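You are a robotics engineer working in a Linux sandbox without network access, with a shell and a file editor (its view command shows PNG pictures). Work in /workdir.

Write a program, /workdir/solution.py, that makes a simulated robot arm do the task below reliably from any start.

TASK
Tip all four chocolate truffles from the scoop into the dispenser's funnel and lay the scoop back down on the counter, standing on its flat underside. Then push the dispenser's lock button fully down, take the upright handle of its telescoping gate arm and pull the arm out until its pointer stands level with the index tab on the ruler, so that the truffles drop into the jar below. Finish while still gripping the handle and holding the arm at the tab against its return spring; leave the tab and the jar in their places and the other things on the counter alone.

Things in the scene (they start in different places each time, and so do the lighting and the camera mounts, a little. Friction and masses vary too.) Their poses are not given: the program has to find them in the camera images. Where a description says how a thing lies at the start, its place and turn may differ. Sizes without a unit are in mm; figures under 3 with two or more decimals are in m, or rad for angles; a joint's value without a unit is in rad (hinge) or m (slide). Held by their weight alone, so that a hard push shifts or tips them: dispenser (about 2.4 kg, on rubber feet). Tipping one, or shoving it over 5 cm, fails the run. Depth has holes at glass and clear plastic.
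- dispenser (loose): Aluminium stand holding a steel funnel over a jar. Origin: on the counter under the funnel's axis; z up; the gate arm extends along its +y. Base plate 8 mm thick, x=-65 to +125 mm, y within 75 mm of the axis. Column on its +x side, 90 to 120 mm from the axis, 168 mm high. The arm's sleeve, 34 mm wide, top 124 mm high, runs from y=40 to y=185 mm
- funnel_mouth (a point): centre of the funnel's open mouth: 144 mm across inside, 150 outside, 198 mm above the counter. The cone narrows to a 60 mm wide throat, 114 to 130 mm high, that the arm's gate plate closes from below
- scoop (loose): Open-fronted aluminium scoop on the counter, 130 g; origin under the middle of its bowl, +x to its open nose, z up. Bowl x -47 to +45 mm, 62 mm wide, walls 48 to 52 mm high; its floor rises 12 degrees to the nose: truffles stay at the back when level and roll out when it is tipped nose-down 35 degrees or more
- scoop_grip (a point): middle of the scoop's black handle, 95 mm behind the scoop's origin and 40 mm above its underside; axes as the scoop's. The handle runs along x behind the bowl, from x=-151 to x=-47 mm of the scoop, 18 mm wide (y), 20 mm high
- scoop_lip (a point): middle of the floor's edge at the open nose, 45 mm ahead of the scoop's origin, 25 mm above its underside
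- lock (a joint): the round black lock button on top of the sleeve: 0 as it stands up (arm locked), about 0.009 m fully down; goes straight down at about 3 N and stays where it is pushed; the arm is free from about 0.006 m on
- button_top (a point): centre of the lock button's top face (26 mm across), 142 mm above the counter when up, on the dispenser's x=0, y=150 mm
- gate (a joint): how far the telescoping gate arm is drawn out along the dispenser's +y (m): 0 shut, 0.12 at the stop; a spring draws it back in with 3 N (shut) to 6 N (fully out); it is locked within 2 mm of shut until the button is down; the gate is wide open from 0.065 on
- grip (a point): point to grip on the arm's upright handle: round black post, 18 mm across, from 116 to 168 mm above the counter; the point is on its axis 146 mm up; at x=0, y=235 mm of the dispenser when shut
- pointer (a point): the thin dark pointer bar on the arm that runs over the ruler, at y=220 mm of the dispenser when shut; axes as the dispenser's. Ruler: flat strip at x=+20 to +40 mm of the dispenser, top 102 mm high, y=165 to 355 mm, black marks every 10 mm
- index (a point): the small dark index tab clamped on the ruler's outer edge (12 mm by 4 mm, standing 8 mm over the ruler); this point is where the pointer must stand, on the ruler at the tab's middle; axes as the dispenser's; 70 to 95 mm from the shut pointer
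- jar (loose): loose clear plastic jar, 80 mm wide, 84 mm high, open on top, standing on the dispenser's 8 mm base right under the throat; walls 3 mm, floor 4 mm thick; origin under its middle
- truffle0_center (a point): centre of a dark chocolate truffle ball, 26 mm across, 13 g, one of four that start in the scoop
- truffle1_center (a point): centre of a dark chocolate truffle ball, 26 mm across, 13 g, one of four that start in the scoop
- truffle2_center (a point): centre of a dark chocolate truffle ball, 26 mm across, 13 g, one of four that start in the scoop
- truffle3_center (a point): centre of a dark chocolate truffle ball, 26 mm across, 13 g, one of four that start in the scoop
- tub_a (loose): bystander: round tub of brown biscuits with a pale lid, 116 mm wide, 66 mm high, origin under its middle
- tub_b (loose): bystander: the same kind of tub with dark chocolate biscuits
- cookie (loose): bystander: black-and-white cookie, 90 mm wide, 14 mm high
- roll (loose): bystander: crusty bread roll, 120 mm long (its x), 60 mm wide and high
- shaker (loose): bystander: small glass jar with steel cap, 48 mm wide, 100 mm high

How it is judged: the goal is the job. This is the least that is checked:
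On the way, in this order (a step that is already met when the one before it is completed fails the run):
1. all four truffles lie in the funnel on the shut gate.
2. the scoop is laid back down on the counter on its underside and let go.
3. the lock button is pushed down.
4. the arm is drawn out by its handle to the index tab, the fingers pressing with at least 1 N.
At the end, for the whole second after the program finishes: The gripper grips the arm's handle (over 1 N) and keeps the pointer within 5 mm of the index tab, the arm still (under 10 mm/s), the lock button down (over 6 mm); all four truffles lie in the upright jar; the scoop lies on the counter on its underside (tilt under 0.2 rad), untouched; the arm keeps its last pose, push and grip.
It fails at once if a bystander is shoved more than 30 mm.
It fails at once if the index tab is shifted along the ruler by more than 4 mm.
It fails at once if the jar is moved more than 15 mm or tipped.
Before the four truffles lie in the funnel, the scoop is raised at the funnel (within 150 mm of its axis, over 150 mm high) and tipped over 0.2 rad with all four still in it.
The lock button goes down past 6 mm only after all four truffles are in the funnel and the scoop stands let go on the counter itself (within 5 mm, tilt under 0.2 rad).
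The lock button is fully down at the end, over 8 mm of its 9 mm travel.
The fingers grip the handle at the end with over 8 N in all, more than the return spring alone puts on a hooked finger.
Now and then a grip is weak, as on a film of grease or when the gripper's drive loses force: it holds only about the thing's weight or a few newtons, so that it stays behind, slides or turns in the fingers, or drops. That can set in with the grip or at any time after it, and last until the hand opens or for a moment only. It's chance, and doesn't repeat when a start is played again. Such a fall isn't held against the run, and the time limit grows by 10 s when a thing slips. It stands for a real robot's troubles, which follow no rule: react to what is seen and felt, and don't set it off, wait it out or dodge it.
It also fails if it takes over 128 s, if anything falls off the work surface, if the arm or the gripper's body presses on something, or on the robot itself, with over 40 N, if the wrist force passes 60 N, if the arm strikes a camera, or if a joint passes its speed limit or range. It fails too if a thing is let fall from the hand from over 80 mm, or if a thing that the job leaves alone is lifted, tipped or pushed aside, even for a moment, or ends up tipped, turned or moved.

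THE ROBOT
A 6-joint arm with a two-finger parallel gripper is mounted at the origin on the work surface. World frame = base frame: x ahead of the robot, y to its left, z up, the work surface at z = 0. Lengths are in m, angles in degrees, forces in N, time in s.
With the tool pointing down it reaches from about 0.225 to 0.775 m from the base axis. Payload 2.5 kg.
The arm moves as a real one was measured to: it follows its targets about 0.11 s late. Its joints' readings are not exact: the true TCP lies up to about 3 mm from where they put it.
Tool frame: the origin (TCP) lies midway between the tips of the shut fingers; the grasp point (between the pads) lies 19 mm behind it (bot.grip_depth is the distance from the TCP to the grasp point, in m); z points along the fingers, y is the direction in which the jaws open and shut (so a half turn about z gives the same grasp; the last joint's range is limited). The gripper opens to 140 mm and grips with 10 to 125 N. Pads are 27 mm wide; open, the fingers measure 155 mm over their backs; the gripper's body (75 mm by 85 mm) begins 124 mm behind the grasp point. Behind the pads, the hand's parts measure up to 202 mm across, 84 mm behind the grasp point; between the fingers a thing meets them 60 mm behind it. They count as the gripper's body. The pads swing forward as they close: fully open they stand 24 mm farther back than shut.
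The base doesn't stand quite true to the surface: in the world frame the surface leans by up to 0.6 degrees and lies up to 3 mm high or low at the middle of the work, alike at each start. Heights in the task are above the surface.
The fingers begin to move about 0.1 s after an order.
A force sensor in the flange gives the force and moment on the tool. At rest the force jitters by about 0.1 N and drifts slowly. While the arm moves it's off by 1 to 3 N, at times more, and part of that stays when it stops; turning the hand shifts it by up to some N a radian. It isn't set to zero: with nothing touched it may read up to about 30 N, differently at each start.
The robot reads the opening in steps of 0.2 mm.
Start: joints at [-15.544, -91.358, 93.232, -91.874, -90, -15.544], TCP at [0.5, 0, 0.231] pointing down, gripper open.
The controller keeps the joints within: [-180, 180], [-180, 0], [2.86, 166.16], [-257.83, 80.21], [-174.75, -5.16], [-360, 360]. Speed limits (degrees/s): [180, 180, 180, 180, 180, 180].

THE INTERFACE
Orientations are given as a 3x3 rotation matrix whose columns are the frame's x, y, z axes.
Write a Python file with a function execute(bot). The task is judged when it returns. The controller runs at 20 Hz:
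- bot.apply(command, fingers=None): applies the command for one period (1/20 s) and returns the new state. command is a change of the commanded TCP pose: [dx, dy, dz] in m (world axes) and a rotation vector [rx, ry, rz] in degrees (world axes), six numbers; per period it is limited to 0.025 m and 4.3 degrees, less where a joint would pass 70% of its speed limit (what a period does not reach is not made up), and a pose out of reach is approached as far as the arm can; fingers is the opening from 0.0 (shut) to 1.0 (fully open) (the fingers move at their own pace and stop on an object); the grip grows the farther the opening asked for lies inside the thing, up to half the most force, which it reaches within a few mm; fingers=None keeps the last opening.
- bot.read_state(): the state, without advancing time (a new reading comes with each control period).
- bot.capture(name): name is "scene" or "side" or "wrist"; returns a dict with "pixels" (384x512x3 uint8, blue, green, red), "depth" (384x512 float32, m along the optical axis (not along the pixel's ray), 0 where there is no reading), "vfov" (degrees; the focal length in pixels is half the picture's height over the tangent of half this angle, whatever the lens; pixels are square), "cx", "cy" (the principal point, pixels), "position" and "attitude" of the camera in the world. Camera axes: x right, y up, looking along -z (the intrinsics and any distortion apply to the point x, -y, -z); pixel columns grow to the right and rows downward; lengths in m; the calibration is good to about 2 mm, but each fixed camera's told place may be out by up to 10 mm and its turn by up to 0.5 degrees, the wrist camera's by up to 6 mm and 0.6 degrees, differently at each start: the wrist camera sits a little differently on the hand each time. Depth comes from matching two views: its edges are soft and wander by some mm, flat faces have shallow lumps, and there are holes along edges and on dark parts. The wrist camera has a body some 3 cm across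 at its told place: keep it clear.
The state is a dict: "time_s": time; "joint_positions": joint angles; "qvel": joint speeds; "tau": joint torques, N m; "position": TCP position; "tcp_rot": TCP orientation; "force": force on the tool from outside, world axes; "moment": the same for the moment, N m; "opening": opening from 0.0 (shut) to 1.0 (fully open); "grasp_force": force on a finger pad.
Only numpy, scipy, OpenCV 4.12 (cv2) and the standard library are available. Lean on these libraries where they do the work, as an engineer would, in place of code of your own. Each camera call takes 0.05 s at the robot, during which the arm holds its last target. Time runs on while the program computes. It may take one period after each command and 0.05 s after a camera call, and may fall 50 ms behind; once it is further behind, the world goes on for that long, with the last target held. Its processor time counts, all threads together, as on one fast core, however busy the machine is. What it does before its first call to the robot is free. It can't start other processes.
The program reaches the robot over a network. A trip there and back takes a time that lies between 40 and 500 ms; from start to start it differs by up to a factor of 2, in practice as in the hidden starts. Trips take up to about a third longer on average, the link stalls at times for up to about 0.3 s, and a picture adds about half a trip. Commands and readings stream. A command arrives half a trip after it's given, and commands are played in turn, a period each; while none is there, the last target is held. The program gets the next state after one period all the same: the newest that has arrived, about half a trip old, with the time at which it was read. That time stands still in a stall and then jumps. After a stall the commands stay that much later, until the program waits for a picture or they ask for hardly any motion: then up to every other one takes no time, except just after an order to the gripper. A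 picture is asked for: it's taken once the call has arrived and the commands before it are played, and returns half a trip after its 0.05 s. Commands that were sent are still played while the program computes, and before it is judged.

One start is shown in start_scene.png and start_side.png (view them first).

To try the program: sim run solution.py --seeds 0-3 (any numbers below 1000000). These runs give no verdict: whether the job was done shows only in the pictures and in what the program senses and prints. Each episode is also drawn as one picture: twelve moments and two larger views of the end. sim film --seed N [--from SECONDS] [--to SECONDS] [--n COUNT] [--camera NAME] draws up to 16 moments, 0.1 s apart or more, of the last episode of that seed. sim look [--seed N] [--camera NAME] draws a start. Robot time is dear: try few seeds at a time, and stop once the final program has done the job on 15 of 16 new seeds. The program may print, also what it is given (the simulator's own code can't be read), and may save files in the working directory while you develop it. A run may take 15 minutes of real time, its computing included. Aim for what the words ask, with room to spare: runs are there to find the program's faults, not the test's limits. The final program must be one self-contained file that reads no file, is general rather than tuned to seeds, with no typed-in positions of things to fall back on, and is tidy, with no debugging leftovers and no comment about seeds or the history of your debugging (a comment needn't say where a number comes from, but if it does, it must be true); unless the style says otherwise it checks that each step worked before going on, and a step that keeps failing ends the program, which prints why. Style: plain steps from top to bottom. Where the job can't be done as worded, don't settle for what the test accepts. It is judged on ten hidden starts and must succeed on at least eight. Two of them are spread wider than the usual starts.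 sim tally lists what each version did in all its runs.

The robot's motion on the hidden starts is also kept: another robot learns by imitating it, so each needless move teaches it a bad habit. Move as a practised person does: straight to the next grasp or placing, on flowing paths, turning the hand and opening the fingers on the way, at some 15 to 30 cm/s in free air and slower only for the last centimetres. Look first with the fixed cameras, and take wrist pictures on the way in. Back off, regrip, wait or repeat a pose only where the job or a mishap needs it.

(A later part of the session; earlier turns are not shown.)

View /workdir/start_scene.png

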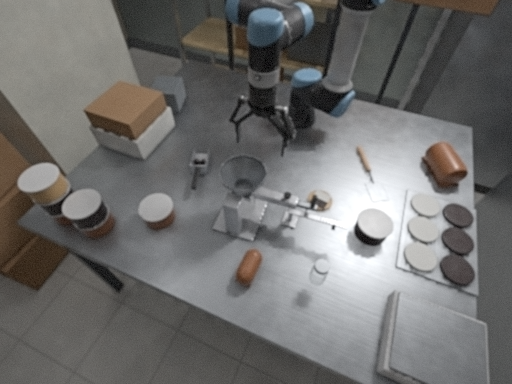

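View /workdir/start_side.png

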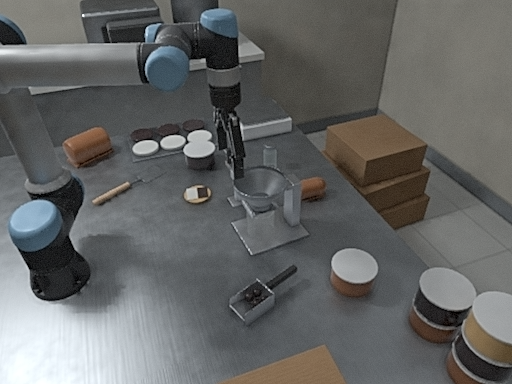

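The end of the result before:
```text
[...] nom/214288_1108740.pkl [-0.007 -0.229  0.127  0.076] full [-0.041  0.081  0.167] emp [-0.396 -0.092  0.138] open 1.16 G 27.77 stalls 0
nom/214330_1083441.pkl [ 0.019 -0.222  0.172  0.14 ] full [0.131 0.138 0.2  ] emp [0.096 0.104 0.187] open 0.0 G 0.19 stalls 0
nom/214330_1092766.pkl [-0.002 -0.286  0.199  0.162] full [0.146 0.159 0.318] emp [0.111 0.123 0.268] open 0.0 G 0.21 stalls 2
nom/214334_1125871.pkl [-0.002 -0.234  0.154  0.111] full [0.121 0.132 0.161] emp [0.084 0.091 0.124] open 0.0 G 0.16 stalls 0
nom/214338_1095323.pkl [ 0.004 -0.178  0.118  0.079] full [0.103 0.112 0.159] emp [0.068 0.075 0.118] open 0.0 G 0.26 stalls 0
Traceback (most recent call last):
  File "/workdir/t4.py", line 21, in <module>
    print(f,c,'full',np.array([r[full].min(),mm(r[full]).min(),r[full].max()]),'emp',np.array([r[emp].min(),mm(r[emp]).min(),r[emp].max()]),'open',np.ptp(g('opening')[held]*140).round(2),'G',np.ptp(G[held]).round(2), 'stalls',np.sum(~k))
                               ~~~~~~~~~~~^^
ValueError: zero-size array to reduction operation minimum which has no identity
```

```bash
cd /workdir; python3 plot.py nom/214288_1108740.pkl 4 15; python3 - <<'E'
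import pickle,numpy as np
np.set_printoptions(precision=3,suppress=True,linewidth=200)
log,shots=pickle.load(open('nom/214288_1108740.pkl','rb'))
for c,f,s in log:
    if 0<s['grasp_force'] and s['time_s']<14 and s['position'][2]<0.04: print(round(s['time_s'],2),s['position'][2].round(4),round(s['opening']*140,2),round(s['grasp_force'],2),(s['moment']@s['tcp_rot']).round(3))
E
```

View /workdir/p.png

```text
5.63 0.0225 17.43 9.84 [-0.377  0.052 -0.201]
5.68 0.0227 15.44 63.39 [ 0.018 -0.263  0.016]
5.73 0.0227 15.44 63.38 [-0.03  -0.171  0.009]
5.78 0.0227 15.44 63.38 [-0.034 -0.18   0.003]
5.83 0.0228 15.44 63.2 [-0.35   0.092 -0.045]
5.88 0.0227 15.44 63.24 [-0.17   0.045 -0.02 ]
5.93 0.0227 15.44 63.24 [-0.159  0.036 -0.026]
5.98 0.0227 15.94 52.26 [-0.22  -0.015 -0.012]
6.03 0.0227 16.27 43.4 [-0.244  0.12  -0.02 ]
6.08 0.0227 16.27 42.19 [-0.278  0.101 -0.026]
6.13 0.0228 16.27 41.97 [-0.133  0.111 -0.023]
6.18 0.0231 16.27 41.89 [-0.087  0.062 -0.023]
6.23 0.0237 16.27 41.78 [-0.07   0.033 -0.007]
6.28 0.0247 16.27 41.59 [-0.055  0.044 -0.006]
6.33 0.0261 16.27 41.34 [-0.05   0.035 -0.009]
6.38 0.0277 16.27 41.03 [-0.047  0.031  0.003]
6.43 0.0296 16.27 40.7 [-0.052  0.023 -0.001]
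6.48 0.0315 15.11 67.45 [-0.011  0.166 -0.007]
6.53 0.0336 15.11 67.44 [-0.019  0.199 -0.017]
6.58 0.0361 15.11 67.44 [-0.019  0.19  -0.004]
6.63 0.0392 15.11 67.44 [-0.005  0.187 -0.007]
12.78 0.0379 15.11 67.41 [-0.006  0.154 -0.009]
12.83 0.034 15.11 67.41 [-0.026  0.158 -0.003]
12.88 0.0309 15.11 67.84 [ 0.004 -0.116  0.006]
12.93 0.0288 15.11 68.46 [ 0.202 -0.334  0.083]
12.98 0.0273 15.11 68.6 [ 0.082 -0.408  0.041]
13.03 0.026 15.11 68.56 [ 0.    -0.308  0.003]
13.08 0.0251 15.11 68.59 [ 0.019 -0.378  0.018]
13.13 0.0247 15.11 68.55 [-0.023 -0.33   0.018]
13.18 0.0245 15.11 68.6 [ 0.084 -0.389  0.04 ]
```

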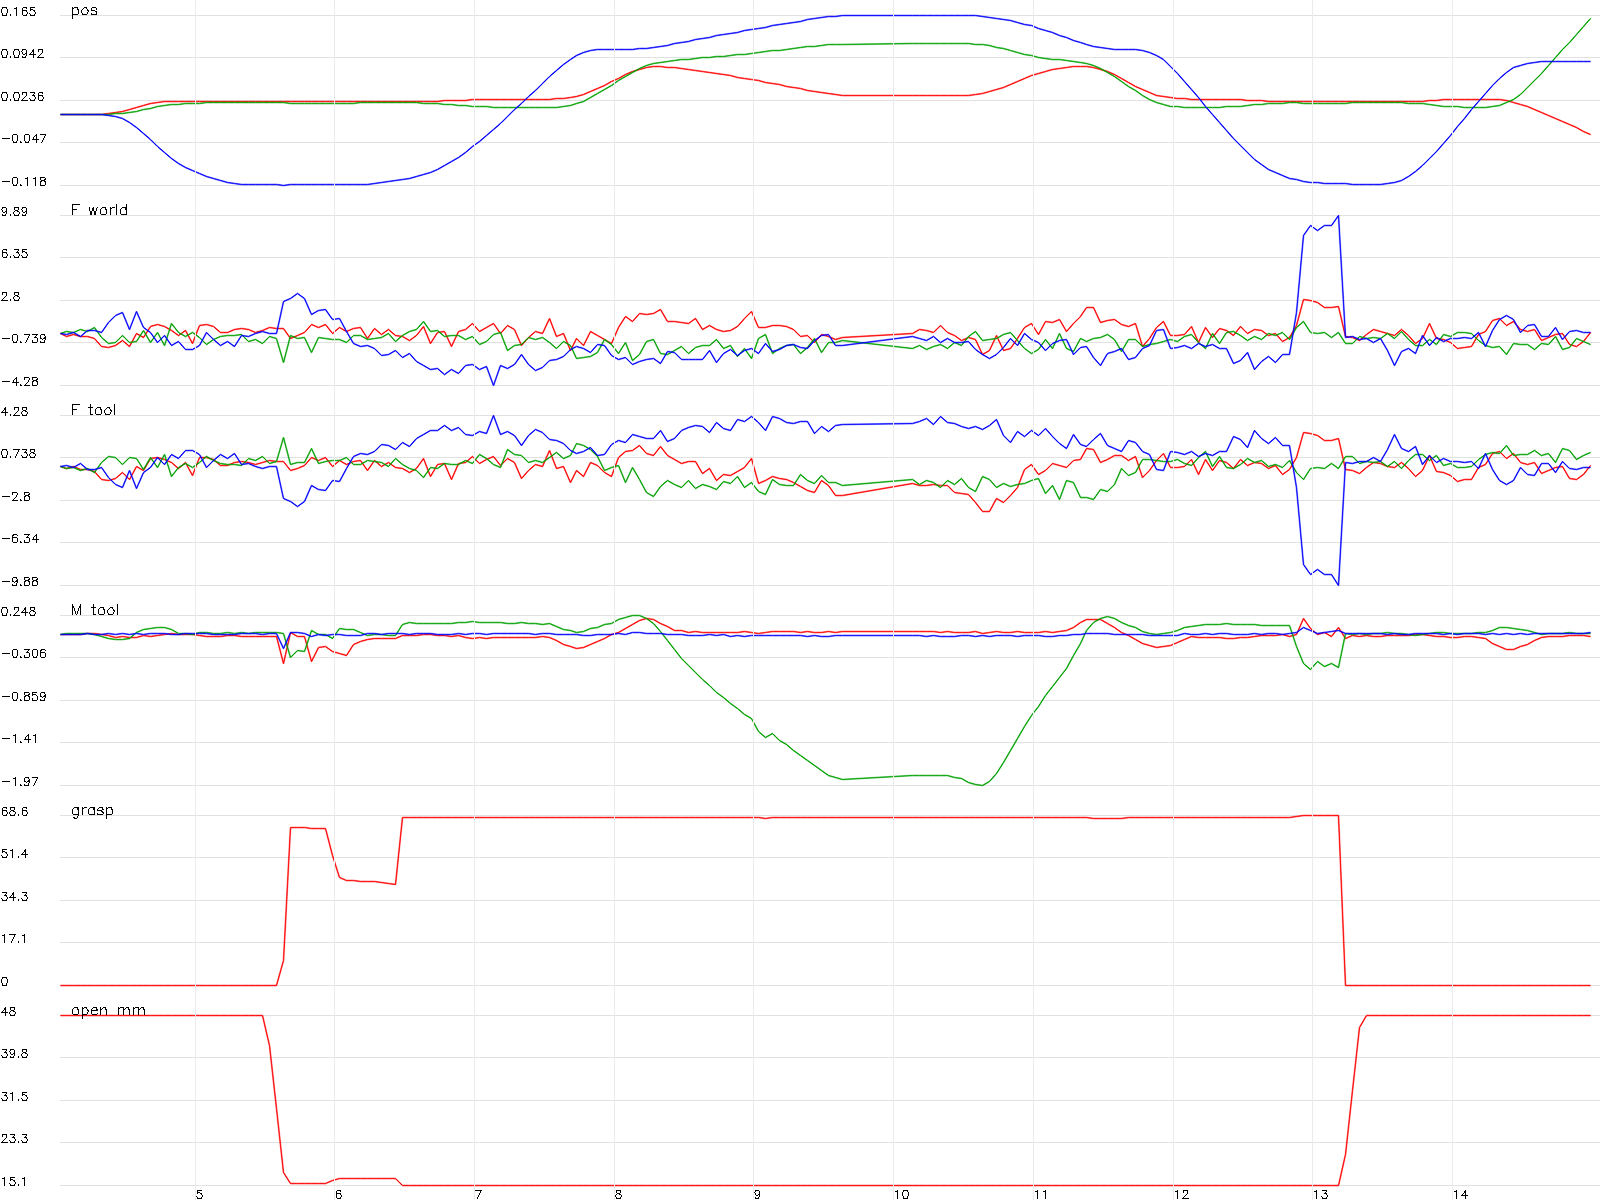

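```bash
cd /workdir; cp solution.py v2.py; python3 - <<'E'
s=open('v2.py').read()
head=s[:s.index('# ---------------------------------------------------------------- moving')]
head=head.replace("import numpy as np\n","import numpy as np\nfrom scipy import ndimage\n")
head=head.replace('''FIRM = 25.0                               # least pad force of a sound grip
TRIES = 4
''','''FIRM = 25.0                               # least pad force of a sound grip
BUMP = 28.0                               # a change of wrist force that breaks off any move
MARGIN = 0.022                            # room kept when passing the dispenser
TRIES = 4
HANDLE_WIDTH = 0.018                      # of both the scoop's handle and the gate arm's
''')
head=head.replace('''POINTER_Y = 0.220
SAFE_Z = RIM_Z + 0.027
''','''CONE_Z, CONE_RADIUS = (0.132, 0.188), (0.030, 0.072)
SAFE_Z = RIM_Z + 0.027                    # TCP height for passing over the funnel
HOVER_Z = 0.14                            # TCP height for a wrist picture of the counter
''')
head=head.replace('''LIP = np.array([0.045, 0.0, 0.025])
TRUFFLE_RADIUS = 0.013
''','''PIVOT = np.array([-0.085, 0.0, 0.040])    # the grasp point then
LIP = np.array([0.045, 0.0, 0.025])
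TRUFFLES, TRUFFLE_RADIUS = 4, 0.013
''')
a=head.index('def off_funnel');b=head.index('def off_stand')
head=head[:a]+'''def off_funnel(p):
    """The cone and the short upright collar on top of it."""
    section = np.c_[np.hypot(p[:, 0], p[:, 1]), p[:, 2]]
    throat, collar = np.transpose((CONE_RADIUS, CONE_Z))
    wall = collar - throat
    on_cone = throat + np.outer(np.clip((section - throat) @ wall / (wall @ wall), 0, 1), wall)
    on_collar = np.clip(section, collar, (RIM_RADIUS, RIM_Z))
    return np.minimum(np.linalg.norm(section - on_cone, axis=1), np.linalg.norm(section - on_collar, axis=1))


'''+head[b:]
head=head.replace("np.interp(height, (0.130, RIM_Z), (0.030, 0.072))","np.interp(height, CONE_Z, CONE_RADIUS)")
a=head.index('def find_truffles')
head=head[:a]+'''def find_truffles(view, points):
    """Centres of the truffle-sized balls among some of a view's points."""
    found = []
    while len(points) > 20:
        rays = points - view.camera.origin
        centres = thinned(points + TRUFFLE_RADIUS * rays / np.linalg.norm(rays, axis=1)[:, None], 1200)
        tree = cKDTree(points)
        outer, inner, core = (tree.query_ball_point(centres, TRUFFLE_RADIUS + margin, return_length=True)
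                              for margin in (0.0015, -0.0015, -0.003))
        ball_pixels = np.pi * (TRUFFLE_RADIUS * view.focal / view.camera.local(centres)[:, 2]) ** 2
        covered = (outer - inner - 3 * core) / ball_pixels
        print("   ball", covered.max().round(2))  # DEV
        if covered.max() < 0.38:
            break
        found.append(centres[np.argmax(covered)])
        points = points[np.linalg.norm(points - found[-1], axis=1) > TRUFFLE_RADIUS + 0.003]
    return found


def count_in_funnel(view, dispenser):
    p = dispenser.local(view.points)
    inside = np.hypot(p[:, 0], p[:, 1]) < np.interp(p[:, 2], (0.136, 0.192), (0.030, 0.072))
    return len(find_truffles(view, view.points[inside & (p[:, 2] > 0.116) & (p[:, 2] < 0.18)]))


def count_in_scoop(view, scoop):
    p = scoop.local(view.points)
    over_floor = p[:, 2] > LIP[2] + (p[:, 0] - LIP[0]) * np.tan(np.radians(12)) + 0.006
    inside = off_box(p, (-0.042, 0.045), (-0.027, 0.027), (0, 0.065)) == 0
    return len(find_truffles(view, view.points[inside & over_floor]))


def find_strays(points, at_start, scoop):
    """Places where something low lies that did not lie there at the start, the largest first."""
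    p = points[(points[:, 2] > 0.014) & (points[:, 2] < 0.032)]
    p = p[(cKDTree(at_start).query(p)[0] > 0.012) & (off_scoop(scoop.local(p)) > 0.018)]
    heaps, _ = ndimage.label(cv2.dilate(floor_map(p), np.ones((3, 3))))
    heap_of = heaps[tuple(((p[:, :2] - CORNER) / CELL).astype(int).T)]
    sizes = np.bincount(heap_of)
    print("   strays", [(int(sizes[h]), p[heap_of == h].mean(axis=0).round(3).tolist()) for h in np.argsort(-sizes)[:8] if sizes[h]])  # DEV
    return [p[heap_of == heap].mean(axis=0) for heap in np.argsort(-sizes) if sizes[heap] >= 12]


def scoop_in_hand(view, hand, dispenser):
    """The pose of the scoop, which may have slid and turned between the pads; None if it is not there."""
    p = within(hand.local(view.points), (-0.15, 0.15), (-0.033, 0.033), (-0.085, 0.17))
    p = p[(abs(p[:, 1]) < 0.006) | (abs(p[:, 0]) > 0.024) | (p[:, 2] > 0.004)]       # not the fingers
    points = p @ hand.axes.T + hand.origin
    points = thinned(points[(points[:, 2] > 0.014) & (off_dispenser(dispenser.local(points)) > 0.005)], 600)
    upright = turn("x", 90)
    jaw_plane = Frame(hand.at(0, 0, GRIP[2] - PIVOT[2]), hand.axes @ DOWN @ turn("z", 180) @ upright)

    def shape(q):
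        return off_scoop(q @ upright.T + PIVOT)

    best, most = None, 80
    for pitch in range(0, 101, 25):
        frame, _ = fit(jaw_plane.moved(0, 0, -pitch), points, shape, 0.008)
        frame, _ = fit(frame, points, shape, 0.002)
        on_it = np.sum(shape(frame.local(points)) < 0.002)
        if on_it > most:
            axes = frame.axes @ upright.T
            best, most = Frame(frame.origin - axes @ PIVOT, axes), on_it
        if most > 0.9 * len(points):
            break
    print("   in hand", most, len(points), best and (round(droop(best, hand), 1), best.local(jaw_plane.origin).round(4)))  # DEV
    return best


def droop(scoop, hand):
    """How far the scoop has turned nose-down in the hand."""
    nose = scoop.axes[:, 0] @ hand.axes
    return np.degrees(np.arctan2(nose[2], -nose[0]))


def read_ruler(view, dispenser):
    """How much further out the index tab stands than the pointer."""
    p = dispenser.local(view.points)
    ruler = within(p, (0.024, 0.036), (0.2, 0.36), (0.09, 0.118))
    if len(ruler) < 100:
        raise Failed("the ruler is not to be seen")
    top = np.median(ruler[:, 2])
    pointer = ruler[ruler[:, 2] > top + 0.003]
    tab = within(p, (0.043, 0.056), (0.275, 0.330), (top - 0.006, top + 0.012))
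    if len(pointer) < 8 or len(tab) < 16:
        raise Failed("the pointer or the index tab is not to be seen")
    fin = tab[tab[:, 2] >= np.percentile(tab[:, 2], 75)]
    print("   ruler", len(tab), len(pointer), np.median(tab[:, 1]).round(4), np.median(fin[:, 1]).round(4), np.median(pointer[:, 1]).round(4), top.round(4), "button", np.median(within(p, (-.008, .008), (.145, .16), (.12, .15))[:, 2]).round(4))  # DEV
    return np.median(fin[:, 1]) - np.median(pointer[:, 1])


def darkened_in_jar(before, after, dispenser):
    """The area of the jar that has turned dark between two pictures, in truffles."""
    outline = np.array([dispenser.moved(0, 0, yaw).at(0.045, 0, z) for yaw in range(0, 360, 30) for z in (0, 0.06)])
    jar = np.zeros(after.pixels.shape[:2], np.uint8)
    cv2.fillConvexPoly(jar, cv2.convexHull(after.project(outline).astype(np.int32)), 1)
    was, now = (view.pixels.mean(axis=2)[jar > 0] for view in (before, after))
    truffle_pixels = np.pi * (TRUFFLE_RADIUS * after.focal / after.camera.local(dispenser.origin)[2]) ** 2
    return np.sum(now < 0.7 * was) / truffle_pixels


'''
tail='''# ---------------------------------------------------------------- moving

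class Arm:
    """The robot, with the pose last commanded and the readings so far."""

    def __init__(self, bot):
        self.bot = bot
        self.states = [bot.read_state()]
        self.pose = self.measured
        self.camera_shift = np.zeros(3)

    @property
    def state(self):
        return self.states[-1]

    @property
    def measured(self):
        return Frame(self.state["position"], self.state["tcp_rot"])

    @property
    def opening(self):
        return self.state["opening"] * FULL_OPENING

    def note(self, state):
        if state["time_s"] > self.state["time_s"]:
            self.states.append(state)

    def step(self, pose, opening=None):
        spin = Rotation.from_matrix(pose.axes @ self.pose.axes.T).as_rotvec(degrees=True)
        fingers = None if opening is None else opening / FULL_OPENING
        self.note(self.bot.apply([*(pose.origin - self.pose.origin), *spin], fingers))
        self.pose = pose

    def hold(self, seconds, opening=None, until=lambda: False):
        for _ in range(round(seconds / DT)):
            self.step(self.pose, opening)
            if until():
                return

    def glide(self, legs, unless=lambda: False):
        """One flowing move with rounded corners; False if it had to be broken off.

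        A leg is (pose, speed), or (pose, speed, opening) to give the fingers an order as it begins.
        """
        poses, times = [self.pose], [0.0]
        for pose, speed, *_ in legs:
            angle = Rotation.from_matrix(pose.axes @ poses[-1].axes.T).magnitude()
            distance = np.linalg.norm(pose.origin - poses[-1].origin)
            times.append(times[-1] + max(distance / speed, angle / min(1.2, 5 * speed), 1e-3))
            poses.append(pose)
        window = np.hanning(11)[1:-1]
        t = np.clip(np.arange(2 - len(window), times[-1] / DT + len(window)) * DT, 0, times[-1])
        places = [np.interp(t, times, column) for column in np.transpose([pose.origin for pose in poses])]
        turns = Slerp(times, Rotation.from_matrix([pose.axes @ poses[0].axes.T for pose in poses]))(t).as_rotvec()
        path = np.transpose([np.convolve(column, window / window.sum(), "valid") for column in (t, *places, *turns.T)])
        force = self.state["force"]
        for row in path:
            orders = [leg[2] for leg, begin in zip(legs, times) if len(leg) > 2 and begin <= row[0]]
            pose = Frame(row[1:4], Rotation.from_rotvec(row[4:]).as_matrix() @ poses[0].axes)
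            self.step(pose, orders[-1] if orders else None)
            if np.linalg.norm(self.state["force"] - force) > BUMP:
                self.back_to(self.measured)
                return False
            if unless():
                return False
        return True

    def back_to(self, pose):
        start = self.pose
        for share in np.linspace(0, 1, 7)[1:]:
            self.step(start.toward(pose, share))

    def move(self, legs):
        if not self.glide(legs):
            raise Failed("the hand ran into something")

    def holds(self, width):
        return self.state["grasp_force"] > FIRM and abs(self.opening - width) < 0.006

    def grip(self, width):
        """Shut the fingers, a second time if the first grip is weak. True if they hold a thing of that width."""
        def settled():
            last, now = self.states[-2:]
            return (self.opening < width + 0.008 and abs(now["opening"] - last["opening"]) < 0.002
                    and abs(now["grasp_force"] - last["grasp_force"]) < 0.5)

        for _ in range(2):
            if self.opening < width + 0.010:
                self.hold(1.5, width + 0.020, until=lambda: self.opening > width + 0.012)
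            self.hold(1.8, 0.0, until=settled)
            if self.holds(width) or self.opening < width / 2:
                break
        return self.holds(width)

    def look(self, camera="wrist"):
        shot = self.bot.capture(camera)
        self.note(self.bot.read_state())
        if np.linalg.norm(self.state["position"] - self.pose.origin) > 0.005 and max(abs(self.state["qvel"])) < 0.5:
            self.pose = self.measured        # the arm fell short of a pose at the edge of its reach
        return View(shot, self.camera_shift) if camera == "wrist" else View(shot)

    def look_around(self):
        return standing_points([self.look("scene"), self.look("side")])

    def calibrate_camera(self):
        """Correct the wrist camera's told place by where it sees the wide open pads. Returns that view."""
        shot = self.bot.capture("wrist")
        p = self.pose.local(View(shot).points)
        errors = []
        for side in (1, -1):
            pad = within(p * (1, side, 1), (-0.03, 0.03), (0.055, 0.085), (-0.070, -0.012))
            middle = pad[pad[:, 2] < -0.035]
            front, face = np.percentile(middle[:, 0], 96), np.percentile(middle[:, 1], 40)
            tip = np.percentile(pad[abs(pad[:, 1] - face) < 0.0006, 2], 99.5)
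            errors.append((front - 0.0135, side * (face - FULL_OPENING / 2), tip + 0.027))
        self.camera_shift = -np.transpose(shot["attitude"]) @ self.pose.axes @ np.mean(errors, axis=0)
        return View(shot, self.camera_shift)


def clearance(pose, dispenser, with_scoop=False):
    """The gap, seen from above, between the hand (and the scoop in it) and the dispenser's tall parts."""
    discs = np.array([(0, 0, RIM_RADIUS), (0.105, 0, 0.03), (0, BUTTON_Y, 0.04), (0, HANDLE_Y, 0.04)])
    centres = Frame(pose.origin, turn("z", pose.yaw)).local(np.array([dispenser.at(x, y, 0) for x, y, _ in discs]))
    gaps = off_box(centres, (-0.038, 0.038), (-0.075, 0.075), (-1, 1))
    if with_scoop:
        gaps = np.minimum(gaps, off_box(centres, (GRIP[0] - LIP[0], 0.07), (-0.031, 0.031), (-1, 1)))
    return np.min(gaps - discs[:, 2])


def aside(pose, dispenser, with_scoop=False):
    """The pose, moved away from the dispenser just as far as it takes to rise past it."""
    away = (pose.origin - dispenser.origin) * (1, 1, 0)
    while clearance(pose, dispenser, with_scoop) < MARGIN:
        pose = pose.shifted(0.004 * away / np.linalg.norm(away))
    return pose


def route(start, goal, dispenser, speed, with_scoop=False):
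    """Legs that lead straight to the goal, but up over the dispenser where that is in the way."""
    line = [start.toward(goal, share) for share in np.linspace(0, 1, 21)]
    blocked = [i for i, pose in enumerate(line) if clearance(pose, dispenser, with_scoop) < MARGIN]
    if not blocked:
        return [(goal, speed)]
    height = max(SAFE_Z, start.origin[2], goal.origin[2])
    up, down = line[max(blocked[0] - 1, 0)], line[min(blocked[-1] + 1, len(line) - 1)]
    return [(up.at_height(height), speed), (down.at_height(height), speed), (goal, speed)]


# ---------------------------------------------------------------- the job

class Job:
    """The steps of the job, and where the things were last seen."""

    def __init__(self, bot):
        self.arm = Arm(bot)
        self.dispenser = self.scoop = self.at_start = self.jar_before = None

    def survey(self):
        """Find the dispenser and the scoop with the fixed cameras; the wrist camera pins down the funnel."""
        points = self.arm.look_around()
        self.dispenser = find_dispenser(points)
        self.scoop = find_scoop(points, self.dispenser)
        self.at_start = points[off_scoop(self.scoop.local(points)) > 0.02]
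        funnel, share = refine(self.arm.calibrate_camera(), self.dispenser, off_funnel)
        print("survey", self.dispenser.origin.round(4), round(self.dispenser.yaw, 1), funnel.origin.round(4), round(share, 2), self.scoop.origin.round(4), round(self.scoop.yaw, 1))  # DEV
        if share > 0.6:
            self.dispenser = Frame(funnel.origin, self.dispenser.axes)

    def travel(self, goal, opening):
        """Take the empty hand to a pose, rising clear first if it is low, and set the fingers on the way."""
        start, legs = self.arm.pose, []
        if start.origin[2] < HOVER_Z - 0.03:
            clear = start.at_height(max(0.057, start.origin[2]))
            start = aside(clear.at_height(max(0.092, clear.origin[2])), self.dispenser)
            legs = [(clear, CARRY), (start, FAST)]
        self.arm.move(legs + [(*leg, opening) for leg in route(start, goal, self.dispenser, FAST)])

    def look_at_scoop(self):
        """Go over the scoop and measure its pose."""
        self.travel(aside(hand_at(self.scoop, GRIP[0] + 0.04, 0, HOVER_Z, 180), self.dispenser), AJAR)
        view = self.arm.look()
        self.scoop, share = refine(view, self.scoop, off_scoop)
        print("scoop", self.scoop.origin.round(4), round(self.scoop.yaw, 1), round(share, 2), count_in_scoop(view, self.scoop))  # DEV
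        if share < 0.85:
            raise Failed("the scoop does not stand on its underside")
        return view

    def pour_poses(self):
        """The hand's poses for a pour: level over the funnel, half tipped and fully tipped."""
        def pose(heading, tilt, short_of_axis, lip_height):
            level = Frame(self.dispenser.at(0, 0, lip_height), turn("z", heading))
            lip = Frame(level.at(-short_of_axis, 0, 0), level.axes @ turn("y", tilt))
            return hand_at(lip, *(GRIP - LIP), 180)

        # The nose swings half-way round to the funnel, and further where the hand would be too far out.
        dx, dy, _ = self.dispenser.origin - self.scoop.at(*GRIP)
        swing = wrapped(np.degrees(np.arctan2(dy, dx)) - self.scoop.yaw)
        headings = self.scoop.yaw + swing * np.arange(0.5, 1.5, 0.1)
        heading = min(headings, key=lambda h: max(0.70, np.linalg.norm(pose(h, 0, 0.040, 0).origin[:2])))
        return pose(heading, 0, 0.040, 0.250), pose(heading, 25, 0.029, 0.224), pose(heading, 50, 0.022, 0.207)

    def pour(self):
        """Take the scoop, tip it into the funnel and lay it back. False as soon as the grip gives."""
        arm = self.arm
        grip = hand_at(self.scoop, *GRIP, 180)
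        lane = aside(grip.shifted(0.07 * UP), self.dispenser, with_scoop=True)
        level, half, tipped = self.pour_poses()
        if not (arm.glide([(lane, FAST), (grip.shifted(0.03 * UP), CARRY), (grip, NEAR)]) and arm.grip(HANDLE_WIDTH)):
            return False

        def pitch_moment(states):
            return np.median([state["moment"] @ state["tcp_rot"][:, 1] for state in states])

        pad_force = arm.state["grasp_force"]
        unloaded = pitch_moment([state for state in arm.states if state["grasp_force"] < 0.5][-5:])

        def slipping():
            return abs(arm.state["grasp_force"] - pad_force) > 2.5

        def left_behind():
            just_off = all(0.004 < state["position"][2] - grip.origin[2] < 0.045 for state in arm.states[-3:])
            return just_off and pitch_moment(arm.states[-3:]) - unloaded < 0.055

        carry = route(lane, level, self.dispenser, CARRY, with_scoop=True)
        if not arm.glide([(grip.shifted(0.016 * UP), 0.04), (lane, 0.16), *carry, (half, 0.14), (tipped, 0.12)],
                         unless=lambda: slipping() or left_behind()):
            return False
        arm.hold(0.15)
        held = scoop_in_hand(arm.look(), arm.measured, self.dispenser)      # while the last truffles roll out
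        if slipping() or (held is not None and abs(droop(held, arm.measured)) > 8):
            return False
        back = route(level, lane, self.dispenser, FAST, with_scoop=True)
        if not arm.glide([(half.shifted(0.006 * UP), CARRY), (level, CARRY), *back, (grip.shifted(0.02 * UP), CARRY),
                          (grip.shifted(0.001 * UP), 0.06)], unless=slipping):
            return False
        arm.hold(0.2, AJAR)
        return True

    def set_down_slipped_scoop(self):
        """After a slip: lay the scoop flat if it still hangs in the fingers, or else find where it fell."""
        arm = self.arm
        arm.hold(0.3)
        if arm.opening > HANDLE_WIDTH / 2 and self.over_dispenser():
            high = Frame(arm.pose.origin, turn("z", arm.pose.yaw) @ DOWN).at_height(RIM_Z + 0.15)
            lane = aside(hand_at(self.scoop, *GRIP, 180), self.dispenser, with_scoop=True)
            arm.move([(high, 0.15), (lane.at_height(high.origin[2]), 0.15)])
        held = scoop_in_hand(arm.look(), arm.measured, self.dispenser)
        if held is not None and HANDLE_WIDTH / 2 < arm.opening < HANDLE_WIDTH + 0.008:
            self.lay_flat(held)
            arm.hold(0.3, AJAR)
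        else:
            arm.hold(0.3, AJAR)
            if arm.pose.origin[2] < HOVER_Z:
                self.travel(aside(arm.pose.at_height(SAFE_Z), self.dispenser), AJAR)
            self.scoop = find_scoop(arm.look_around(), self.dispenser)

    def over_dispenser(self):
        return self.arm.pose.origin[2] > RIM_Z and clearance(self.arm.pose, self.dispenser, with_scoop=True) < 0.01

    def lay_flat(self, held):
        """Touch the scoop's nose down on a free spot, then lower its handle in a loosened grip."""
        arm = self.arm
        pitch = droop(held, arm.measured)
        pivot = held.local(arm.measured.at(0, 0, GRIP[2] - PIVOT[2])) * (1, 0, 1)
        if arm.pose.origin[2] > 0.09:
            points = arm.look_around()
            points = points[(points[:, 2] < 0.07) & (off_scoop(held.local(points)) > 0.025)]
            offsets = sorted(np.mgrid[-3:4, -3:4].reshape(2, -1).T * 0.025, key=np.linalg.norm)
            spots = [self.scoop.moved(x, y, 0) for x, y in offsets]
            spots = [s for s in spots if clearance(hand_at(s, *GRIP, 180), self.dispenser, with_scoop=True) > 0.005]
            self.scoop = min(spots, key=lambda s: len(within(s.local(points), (-0.16, 0.06), (-0.045, 0.045), (0, 1))) // 8)

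        def hand(tilt):
            nose = Frame(self.scoop.at(LIP[0], 0, 0), self.scoop.axes @ turn("y", tilt))
            tcp = nose.at(*(pivot - (LIP[0], 0, 0))) + (GRIP[2] - PIVOT[2]) * UP
            return Frame((*tcp[:2], max(tcp[2], 0.008)), hand_at(self.scoop, 0, 0, 0, 180).axes)

        tilts = np.linspace(np.clip(pitch, 0, 85), 0, 7)
        touch = hand(tilts[0])
        above = touch.at_height(max(touch.origin[2], min(arm.pose.origin[2], touch.origin[2] + 0.03)))
        arm.move([(touch.at_height(max(above.origin[2], arm.pose.origin[2])), 0.15), (above, 0.15), (touch, 0.05),
                  *[(hand(tilt), 0.07, HANDLE_WIDTH - 0.0008) for tilt in tilts[1:]]])

    def refill_scoop(self, wanted):
        """Pick spilled truffles off the counter and put them back until the scoop holds as many as wanted."""
        load = count_in_scoop(self.look_at_scoop(), self.scoop)
        for _ in range(TRIES):
            if load >= wanted:
                return
            places = find_strays(self.arm.look_around(), self.at_start, self.scoop)
            for place in places[:wanted - load + 1]:
                if load < wanted:
                    load += self.fetch_truffles(place)
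            load = count_in_scoop(self.look_at_scoop(), self.scoop)
        if load < wanted:
            raise Failed(f"{wanted - load} spilled truffle(s) cannot be found or reached")

    def fetch_truffles(self, place):
        """Carry the truffles that lie around a place into the scoop, one by one. Returns how many."""
        arm, fetched = self.arm, 0
        for _ in range(TRUFFLES + 1):
            hover = aside(Frame((*place[:2], HOVER_Z), turn("z", self.scoop.yaw + 180) @ DOWN), self.dispenser)
            self.travel(hover, AJAR)
            view = arm.look()
            counter = view.counter()
            height = counter.local(view.points)[:, 2]
            near = np.linalg.norm(view.points[:, :2] - place[:2], axis=1) < 0.06
            loose = near & (height > 0.012) & (height < 0.04) & (off_scoop(self.scoop.local(view.points)) > 0.005)
            balls = find_truffles(view, view.points[loose])
            around = thinned(view.points[(height > 0.012) & (height < HOVER_Z - 0.02)], 4000)
            grasps = [hand_at(counter, *counter.local(ball)[:2], 0.005, hover.yaw + swing)
                      for swing in sorted(range(-90, 91, 15), key=abs) for ball in balls]
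            grasps = [grasp for grasp in grasps if self.room_for(grasp, around)]
            print("   fetch", place.round(3), len(balls), len(grasps))  # DEV
            if not grasps:
                break
            lane = aside(grasps[0].at_height(0.08), self.dispenser)
            arm.move([(lane, FAST, 0.040), (grasps[0].at_height(0.035), CARRY), (grasps[0], NEAR)])
            if arm.grip(2 * TRUFFLE_RADIUS):
                drop = hand_at(self.scoop, 0.022, 0, 0.056, 180)
                self.travel(aside(drop.at_height(0.10), self.dispenser), None)
                arm.move([(drop, 0.15)])
                fetched += arm.holds(2 * TRUFFLE_RADIUS)
            arm.hold(0.3, AJAR)
            if len(balls) == 1:
                break
        return fetched

    def room_for(self, grasp, points):
        """Whether the fingers and the hand can come down around a truffle without touching anything."""
        p = abs(grasp.local(points))
        at_fingers = within(p, (0, 0.016), (0.017, 0.032), (0, 0.06))
        at_hand = within(p, (0, 0.04), (0, 0.08), (0.055, 1))
        return (len(at_fingers) + len(at_hand) < 5 and clearance(grasp, self.dispenser) > -0.01
                and 0.23 < np.linalg.norm(grasp.origin[:2]) < 0.76)

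    def look_at_dispenser(self):
        """Go over the lock button, measure the dispenser's pose and count the truffles in its funnel."""
        self.travel(hand_at(self.dispenser, -0.01, BUTTON_Y - 0.015, SAFE_Z), 0.0)
        view = self.arm.look()
        self.dispenser, share = refine(view, self.dispenser, off_dispenser)
        print("disp", self.dispenser.origin.round(4), round(self.dispenser.yaw, 2), round(share, 2))  # DEV
        if share < 0.6:
            raise Failed("the dispenser is not where it was seen")
        return count_in_funnel(view, self.dispenser)

    def fill_funnel(self):
        """Get all the truffles from the scoop into the funnel, and the scoop back on the counter."""
        in_funnel = 0
        self.look_at_scoop()
        for _ in range(TRIES):
            reached_funnel = self.pour()
            if not reached_funnel:
                print("The grip on the scoop gave; setting it down.")
                print("   at", self.arm.state["time_s"], self.arm.state["position"].round(3), [round(s["grasp_force"], 1) for s in self.arm.states[-6:]])  # DEV
                reached_funnel = self.over_dispenser() or self.arm.ever_tilted()
                self.set_down_slipped_scoop()
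            if reached_funnel:
                in_funnel = self.look_at_dispenser()
                if in_funnel >= TRUFFLES:
                    return
            self.refill_scoop(TRUFFLES - in_funnel)
        raise Failed("the truffles did not all get into the funnel")

    def check_scoop_is_down(self):
        self.jar_before = self.arm.look("side")
        print("scoop again", refine(self.jar_before, self.scoop, off_scoop)[1])  # DEV
        if refine(self.jar_before, self.scoop, off_scoop)[1] < 0.7:
            self.look_at_scoop()
            self.look_at_dispenser()

    def press_button(self):
        """Push the button with the shut fingertips until its hard stop is felt."""
        arm = self.arm

        def tips(z):
            return hand_at(self.dispenser, 0, BUTTON_Y, z)

        bottom = z = BUTTON_Z - BUTTON_TRAVEL
        free = arm.state["force"][2]
        arm.move([(tips(BUTTON_Z + 0.025), CARRY), (tips(BUTTON_Z + 0.004), NEAR), (tips(bottom), 0.03)])
        while arm.state["force"][2] - free < 7:
            z -= 0.003 * DT
            if z < bottom - 0.008:
                raise Failed("the lock button's stop was not felt")
            arm.step(tips(z))
        print("pressed", round(z, 4), self.dispenser.local(arm.state["position"]).round(4), round(arm.state["force"][2] - free, 1))  # DEV

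    def at_handle(self, drawn, z=HANDLE_TCP_Z):
        """The hand on the gate arm's handle, its jaws along the pull and its camera over the ruler."""
        return hand_at(self.dispenser, 0, HANDLE_Y + drawn, z)

    def draw_gate_to_tab(self):
        """Take the handle and pull until the pointer is seen level with the tab, in a firm grip."""
        arm, over = self.arm, HANDLE_TOP + 0.022
        drawn = shut = 0.002             # so that the closing fingers do not press the arm against its stop
        arm.move([(hand_at(self.dispenser, 0, BUTTON_Y, BUTTON_Z + 0.008), 0.15),
                  (hand_at(self.dispenser, 0, BUTTON_Y + 0.025, over), CARRY, AJAR), (self.at_handle(shut, over), CARRY),
                  (self.at_handle(shut, HANDLE_TOP - 0.012), 0.15), (self.at_handle(shut), NEAR)])
        arm.hold(0.25, 0.0)
        for _ in range(2 * TRIES):
            short = read_ruler(arm.look(), self.dispenser)
            print("   short", round(short, 4), round(arm.opening, 4), round(arm.state["grasp_force"], 1))  # DEV
            if not arm.holds(HANDLE_WIDTH):
                print("The grip on the gate's handle is weak; gripping again.")
                if not arm.grip(HANDLE_WIDTH):
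                    drawn = shut
                    arm.move([(self.at_handle(shut), 0.12)])
                    arm.grip(HANDLE_WIDTH)
            elif abs(short) < 0.002:
                return
            else:
                start, drawn = drawn, min(drawn + short, 0.11)
                arm.move([(self.at_handle(start + 0.8 * (drawn - start)), 0.15), (self.at_handle(drawn), 0.06)])
                arm.hold(0.1)
        raise Failed("the gate arm cannot be held at the index tab")

    def check_jar(self):
        dark = darkened_in_jar(self.jar_before, self.arm.look("side"), self.dispenser)
        print("jar", round(dark, 2), self.arm.state["grasp_force"])  # DEV
        if not (self.arm.holds(HANDLE_WIDTH) or self.arm.grip(HANDLE_WIDTH)):
            raise Failed("the grip on the gate's handle stays weak")
        if dark < 1.5:
            raise Failed("the gate is held open, but no truffles are seen in the jar")


def execute(bot):
    job = Job(bot)
    try:
        job.survey()
        job.fill_funnel()
        job.check_scoop_is_down()
        job.press_button()
        job.draw_gate_to_tab()
        job.check_jar()
        print("Done: the truffles are in the jar and the gate arm is held at the tab.")
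    except Failed as why:
        print(f"Stopped: {why}.")
'''
tail=tail.replace('''            reached_funnel = self.pour()
            if not reached_funnel:
''','''            since = len(self.arm.states)
            poured = self.pour()
            reached_funnel = self.over_dispenser() or any(s["tcp_rot"][2, 2] > -0.95 for s in self.arm.states[since:])
            if not poured:
''').replace('''                reached_funnel = self.over_dispenser() or self.arm.ever_tilted()
''','').replace("if len(leg) > 2 and begin","if len(leg) > 2 and begin")
open('solution.py','w').write(head+tail)
E
cat > t7.py <<'E'
import solution as S
from solution import *
import pickle,glob,io,contextlib,time
class B:
    def __init__(s,shots):s.shots=shots
    def read_state(s):return s.shots[2][2]
    def capture(s,n):return s.shots[{'scene':0,'side':1,'wrist':2}[n]][1]
def hand(st): return Frame(st['position'],st['tcp_rot'])
for f in sorted(glob.glob('nom/*')):
    log,shots=pickle.load(open(f,'rb'));print(f)
    j=Job(B(shots));j.survey();V=lambda i:View(shots[i][1],j.arm.camera_shift*(shots[i][0]=='wrist'))
    o=io.StringIO()
    with contextlib.redirect_stdout(o):
        sc,sh=refine(V(3),j.scoop,off_scoop);print(sh,'count',count_in_scoop(V(3),sc))
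        t=time.time();scoop_in_hand(V(4),hand(shots[4][2]),j.dispenser);print('T',round(time.time()-t,2))
        D,sh=refine(V(5),j.dispenser,off_dispenser);t=time.time();print('\n|',round(sh,2),'count',count_in_funnel(V(5),D),'T',round(time.time()-t,2))
        p=D.local(V(5).points);print('|',np.median(within(p,(-.02,.02),(.13,.17),(.139,.146)),0).round(4),np.median(within(p,(-.02,.02),(.215,.255),(.165,.172)),0).round(4))
        print(read_ruler(V(5),D).round(4),read_ruler(V(7),D).round(4),'jar',darkened_in_jar(V(6),V(8),D).round(2),darkened_in_jar(V(1),V(6),D).round(2))
    print(o.getvalue().replace('\n',' ').replace('   ball','').replace('|','\n'))
for f in sorted(glob.glob('rec/*')):
    log,shots=pickle.load(open(f,'rb'));print(f)
    if shots[-1][0]!='scene':continue
    j=Job(B(shots));j.survey();V=lambda i:View(shots[i][1],j.arm.camera_shift*(shots[i][0]=='wrist'))
    scoop_in_hand(V(-3),hand(shots[-3][2]),j.dispenser)
    P=standing_points([V(-1),V(-2)])
    try: sc=find_scoop(P,j.dispenser);print(sc.origin,sc.yaw,refine(V(-3),sc,off_scoop)[1],refine(V(-2),sc,off_scoop)[1])
    except Failed as e: print(e);sc=j.scoop
    find_strays(P,j.at_start,sc)
E
python3 t7.py 2>&1 | grep -v Warn
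```

```text
  return _methods._mean(a, axis=axis, dtype=dtype,
  ret = ret.dtype.type(ret / rcount)
nom/214280_1098426.pkl
survey [0.4929 0.0093 0.    ] 0.0 [0.4926 0.0119 0.002 ] 0.98 [ 0.4875 -0.1597  0.    ] -176.3
 0.92  0.71  0.55  0.53  0.03 0.9834162520729685 count 4    in hand 619 656 (np.float64(4.4), array([-0.0842,  0.    ,  0.035 ])) T 0.05  1.06  0.93  0.85  0.75  0.05  
 0.92 count 4 T 0.1 
 [0.0006 0.15   0.1421] [0.0005 0.234  0.1679]    ruler 131 56 0.2904 0.2914 0.2192 0.1025 button 0.1423    ruler 194 96 0.2935 0.2929 0.2905 0.1028 button 0.1333 0.0722 0.0024 jar 6.37 0.28 
nom/214281_1105874.pkl
survey [0.491  0.0121 0.    ] -3.7 [0.4945 0.0147 0.0019] 0.98 [ 0.4873 -0.1733  0.    ] 178.4
 1.01  0.99  0.63  0.61  0.03 0.9871323529411765 count 4    in hand 606 647 (np.float64(1.9), array([-0.0852, -0.    ,  0.0392])) T 0.06  1.04  0.95  0.82  0.81  0.03  
 0.92 count 4 T 0.11 
 [0.001  0.1495 0.1418] [0.0016 0.2337 0.1675]    ruler 131 54 0.3086 0.3092 0.2181 0.1022 button 0.1419    ruler 261 100 0.3132 0.3125 0.3085 0.1017 button nan 0.091 0.004 jar 2.36 0.07 
nom/214283_1108219.pkl
survey [ 0.5495 -0.0322  0.    ] -1.8 [ 0.5465 -0.042   0.0024] 0.98 [ 0.5204 -0.1981  0.    ] -178.7
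 0.94  0.62  0.52  0.35 0.9625 count 3    in hand 590 616 (np.float64(3.6), array([-0.0855, -0.    ,  0.0364])) T 0.06  0.99  0.85  0.7  0.64  0.04  
 0.93 count 4 T 0.11 
 [0.0015 0.1524 0.1422] [0.0027 0.2341 0.1681]    ruler 143 52 0.2952 0.2958 0.2209 0.1024 button 0.1424    ruler 254 88 0.2989 0.2983 0.2941 0.1035 button 0.1337 0.0749 0.0042 jar 3.75 0.61 
nom/214288_1108740.pkl
survey [ 0.4683 -0.1502  0.    ] 7.4 [ 0.4643 -0.1502  0.    ] 0.96 [ 0.4666 -0.3032  0.    ] -179.6
 0.99  0.53  0.12 0.9776951672862454 count 2    in hand 618 650 (np.float64(5.5), array([-0.0841,  0.    ,  0.039 ])) T 0.05  1.08  0.96  0.79  0.66  0.05  
 0.92 count 4 T 0.1 
 [0.0006 0.1502 0.1422] [0.0004 0.2339 0.1681]    ruler 127 54 0.3062 0.3074 0.2202 0.1026 button 0.1425    ruler 247 128 0.3103 0.3097 0.3062 0.1021 button nan 0.0872 0.0035 jar 6.11 0.82 
nom/214330_1083441.pkl
survey [0.5884 0.0035 0.    ] -0.4 [ 0.5945 -0.0019  0.001 ] 0.98 [ 0.4468 -0.3035  0.    ] 156.1
 1.01  0.99  0.61  0.51  0.03 0.9649122807017544 count 4    in hand 617 651 (np.float64(3.7), array([-0.0848,  0.    ,  0.036 ])) T 0.05  1.07  1.02  0.9  0.7  0.05  
 0.92 count 4 T 0.11 
 [0.001  0.1501 0.1423] [0.0015 0.2342 0.1682]    ruler 115 59 0.3085 0.3096 0.2201 0.1026 button 0.1425    ruler 264 103 0.3121 0.3116 0.3083 0.1033 button nan 0.0895 0.0033 jar 5.3 0.2 
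nom/214330_1092766.pkl
survey [ 0.5955 -0.1341  0.    ] 2.7 [ 5.914e-01 -1.349e-01  2.000e-04] 0.98 [ 0.4426 -0.3125  0.    ] 162.1
 1.0  0.98  0.61  0.59  0.04 0.9634615384615385 count 4    in hand 621 645 (np.float64(4.3), array([-0.0842, -0.    ,  0.0358])) T 0.05  1.02  0.92  0.85  0.73  0.08  
 0.92 count 4 T 0.11 
 [0.0014 0.1508 0.1427] [0.0014 0.235  0.1688]    ruler 140 57 0.3061 0.3066 0.2211 0.1028 button 0.1429    ruler 232 96 0.3082 0.308 0.3057 0.1029 button nan 0.0855 0.0024 jar 3.76 0.0 
nom/214334_1125871.pkl
survey [ 0.4509 -0.0635  0.    ] 10.7 [ 0.4484 -0.054   0.0022] 0.96 [ 0.4941 -0.2457  0.    ] 166.0
 0.85  0.72  0.6  0.45  0.02 0.9757009345794393 count 4    in hand 615 643 (np.float64(1.9), array([-0.0859, -0.    ,  0.0384])) T 0.06  1.06  1.03  0.86  0.82  0.03  
 0.91 count 4 T 0.12 
 [0.0013 0.1509 0.1423] [0.0013 0.2339 0.1684]    ruler 141 54 0.2911 0.2918 0.22 0.1027 button 0.1425    ruler 188 72 0.295 0.2944 0.2909 0.104 button 0.1344 0.0718 0.0035 jar 3.53 0.0 
nom/214338_1095323.pkl
survey [ 0.5186 -0.0086  0.    ] 12.0 [ 0.526  -0.0173  0.0025] 0.98 [ 0.5349 -0.2345  0.    ] 179.6
 0.94  0.93  0.65  0.55  0.03 0.97678916827853 count 4    in hand 569 600 (np.float64(4.1), array([-0.0852,  0.    ,  0.0372])) T 0.05  0.98  0.88  0.78  0.7  0.08  
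 0.93 count 4 T 0.1 
 [0.0014 0.1492 0.1415] [0.0019 0.2332 0.1674]    ruler 169 56 0.2885 0.2895 0.2194 0.102 button 0.1415    ruler 278 94 0.2923 0.2918 0.289 0.1021 button 0.1324 0.0702 0.0028 jar 5.18 0.07 
rec/214484_1108219.pkl
survey [ 0.5495 -0.0322  0.    ] -1.8 [ 0.5465 -0.0422  0.002 ] 0.98 [ 0.5204 -0.1981  0.    ] -178.7
   in hand 567 604 (np.float64(0.1), array([-0.0847, -0.    ,  0.0399]))
the scoop is not to be seen standing on the counter
   strays [(22, [0.56, -0.094, 0.021]), (9, [0.659, 0.451, 0.018]), (7, [0.784, -0.03, 0.02]), (6, [0.507, -0.317, 0.023]), (6, [0.912, 0.24, 0.02]), (5, [0.282, -0.321, 0.022]), (5, [0.524, 0.225, 0.018]), (5, [0.112, 0.524, 0.019])]
rec/214488_1098426.pkl
survey [0.4929 0.0093 0.    ] 0.0 [0.4925 0.0117 0.0016] 0.98 [ 0.4875 -0.1597  0.    ] -176.3
   in hand 603 648 (np.float64(2.4), array([-0.0833, -0.    ,  0.0419]))
[ 0.4902306  -0.15902494  0.        ] -178.628800391291 0.40350877192982454 0.8263888888888888
   strays [(143, [0.28, -0.169, 0.02]), (116, [0.374, -0.176, 0.02]), (11, [0.548, -0.223, 0.02]), (9, [0.581, -0.076, 0.027]), (8, [0.316, -0.283, 0.019]), (8, [0.707, -0.36, 0.029]), (5, [0.45, 0.356, 0.025]), (5, [0.407, 0.31, 0.02])]
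rec/214493_1108740.pkl
survey [ 0.4683 -0.1502  0.    ] 7.4 [ 0.4644 -0.1502  0.0005] 0.96 [ 0.4666 -0.3032  0.    ] -179.6
   in hand 321 623 (np.float64(1.3), array([-0.0866, -0.    ,  0.0406]))
[ 0.46705509 -0.30252667  0.        ] 178.69983725655962 0.8443017656500803 0.888243831640058
   strays [(76, [0.267, -0.15, 0.019]), (74, [0.273, -0.069, 0.02]), (38, [0.698, 0.577, 0.023]), (14, [0.571, -0.212, 0.023]), (12, [0.663, 0.067, 0.021]), (9, [0.702, 0.675, 0.022]), (7, [0.215, -0.252, 0.028]), (7, [0.391, 0.053, 0.023])]
rec/214507_1105874.pkl
rec/214542_1098426.pkl
rec/214542_1108219.pkl
survey [ 0.5495 -0.0322  0.    ] -1.8 [ 0.5463 -0.0421  0.0024] 0.97 [ 0.5204 -0.1981  0.    ] -178.7
   in hand 295 740 (np.float64(89.6), array([-0.1827, -0.    ,  0.0352]))
[ 0.5704557  -0.21936095  0.        ] -153.0397204773728 0.9756554307116105 0.9134948096885813
   strays [(11, [0.717, -0.13, 0.018]), (9, [0.678, 0.415, 0.019]), (8, [0.285, -0.146, 0.021]), (7, [0.565, 0.471, 0.025]), (7, [0.777, 0.219, 0.025]), (6, [0.557, -0.17, 0.018]), (6, [0.47, -0.299, 0.022]), (6, [0.379, -0.011, 0.021])]
rec/214547_1108740.pkl
survey [ 0.4683 -0.1502  0.    ] 7.4 [ 4.645e-01 -1.503e-01  2.000e-04] 0.96 [ 0.4666 -0.3032  0.    ] -179.6
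   in hand 588 670 (np.float64(65.8), array([-0.0972, -0.    ,  0.0642]))
the scoop is not to be seen standing on the counter
   strays [(155, [0.345, -0.309, 0.021]), (21, [0.658, -0.219, 0.022]), (15, [0.695, 0.54, 0.022]), (13, [0.735, -0.099, 0.024]), (12, [0.558, -0.217, 0.025]), (6, [0.744, -0.603, 0.021]), (6, [0.509, -0.404, 0.023]), (5, [0.588, 0.121, 0.026])]
rec/214549_1105874.pkl
survey [0.491  0.0121 0.    ] -3.7 [0.4945 0.0145 0.0013] 0.98 [ 0.4873 -0.1733  0.    ] 178.4
   in hand 311 507 (np.float64(-20.7), array([-0.0257,  0.    ,  0.0621]))
the scoop is not to be seen standing on the counter
   strays [(120, [0.59, -0.078, 0.023]), (15, [0.561, -0.138, 0.027]), (5, [0.354, 0.379, 0.021]), (4, [0.115, 0.387, 0.021]), (4, [0.397, -0.237, 0.021]), (4, [0.389, -0.407, 0.019]), (4, [0.311, 0.446, 0.02]), (4, [0.188, -0.388, 0.02])]
```

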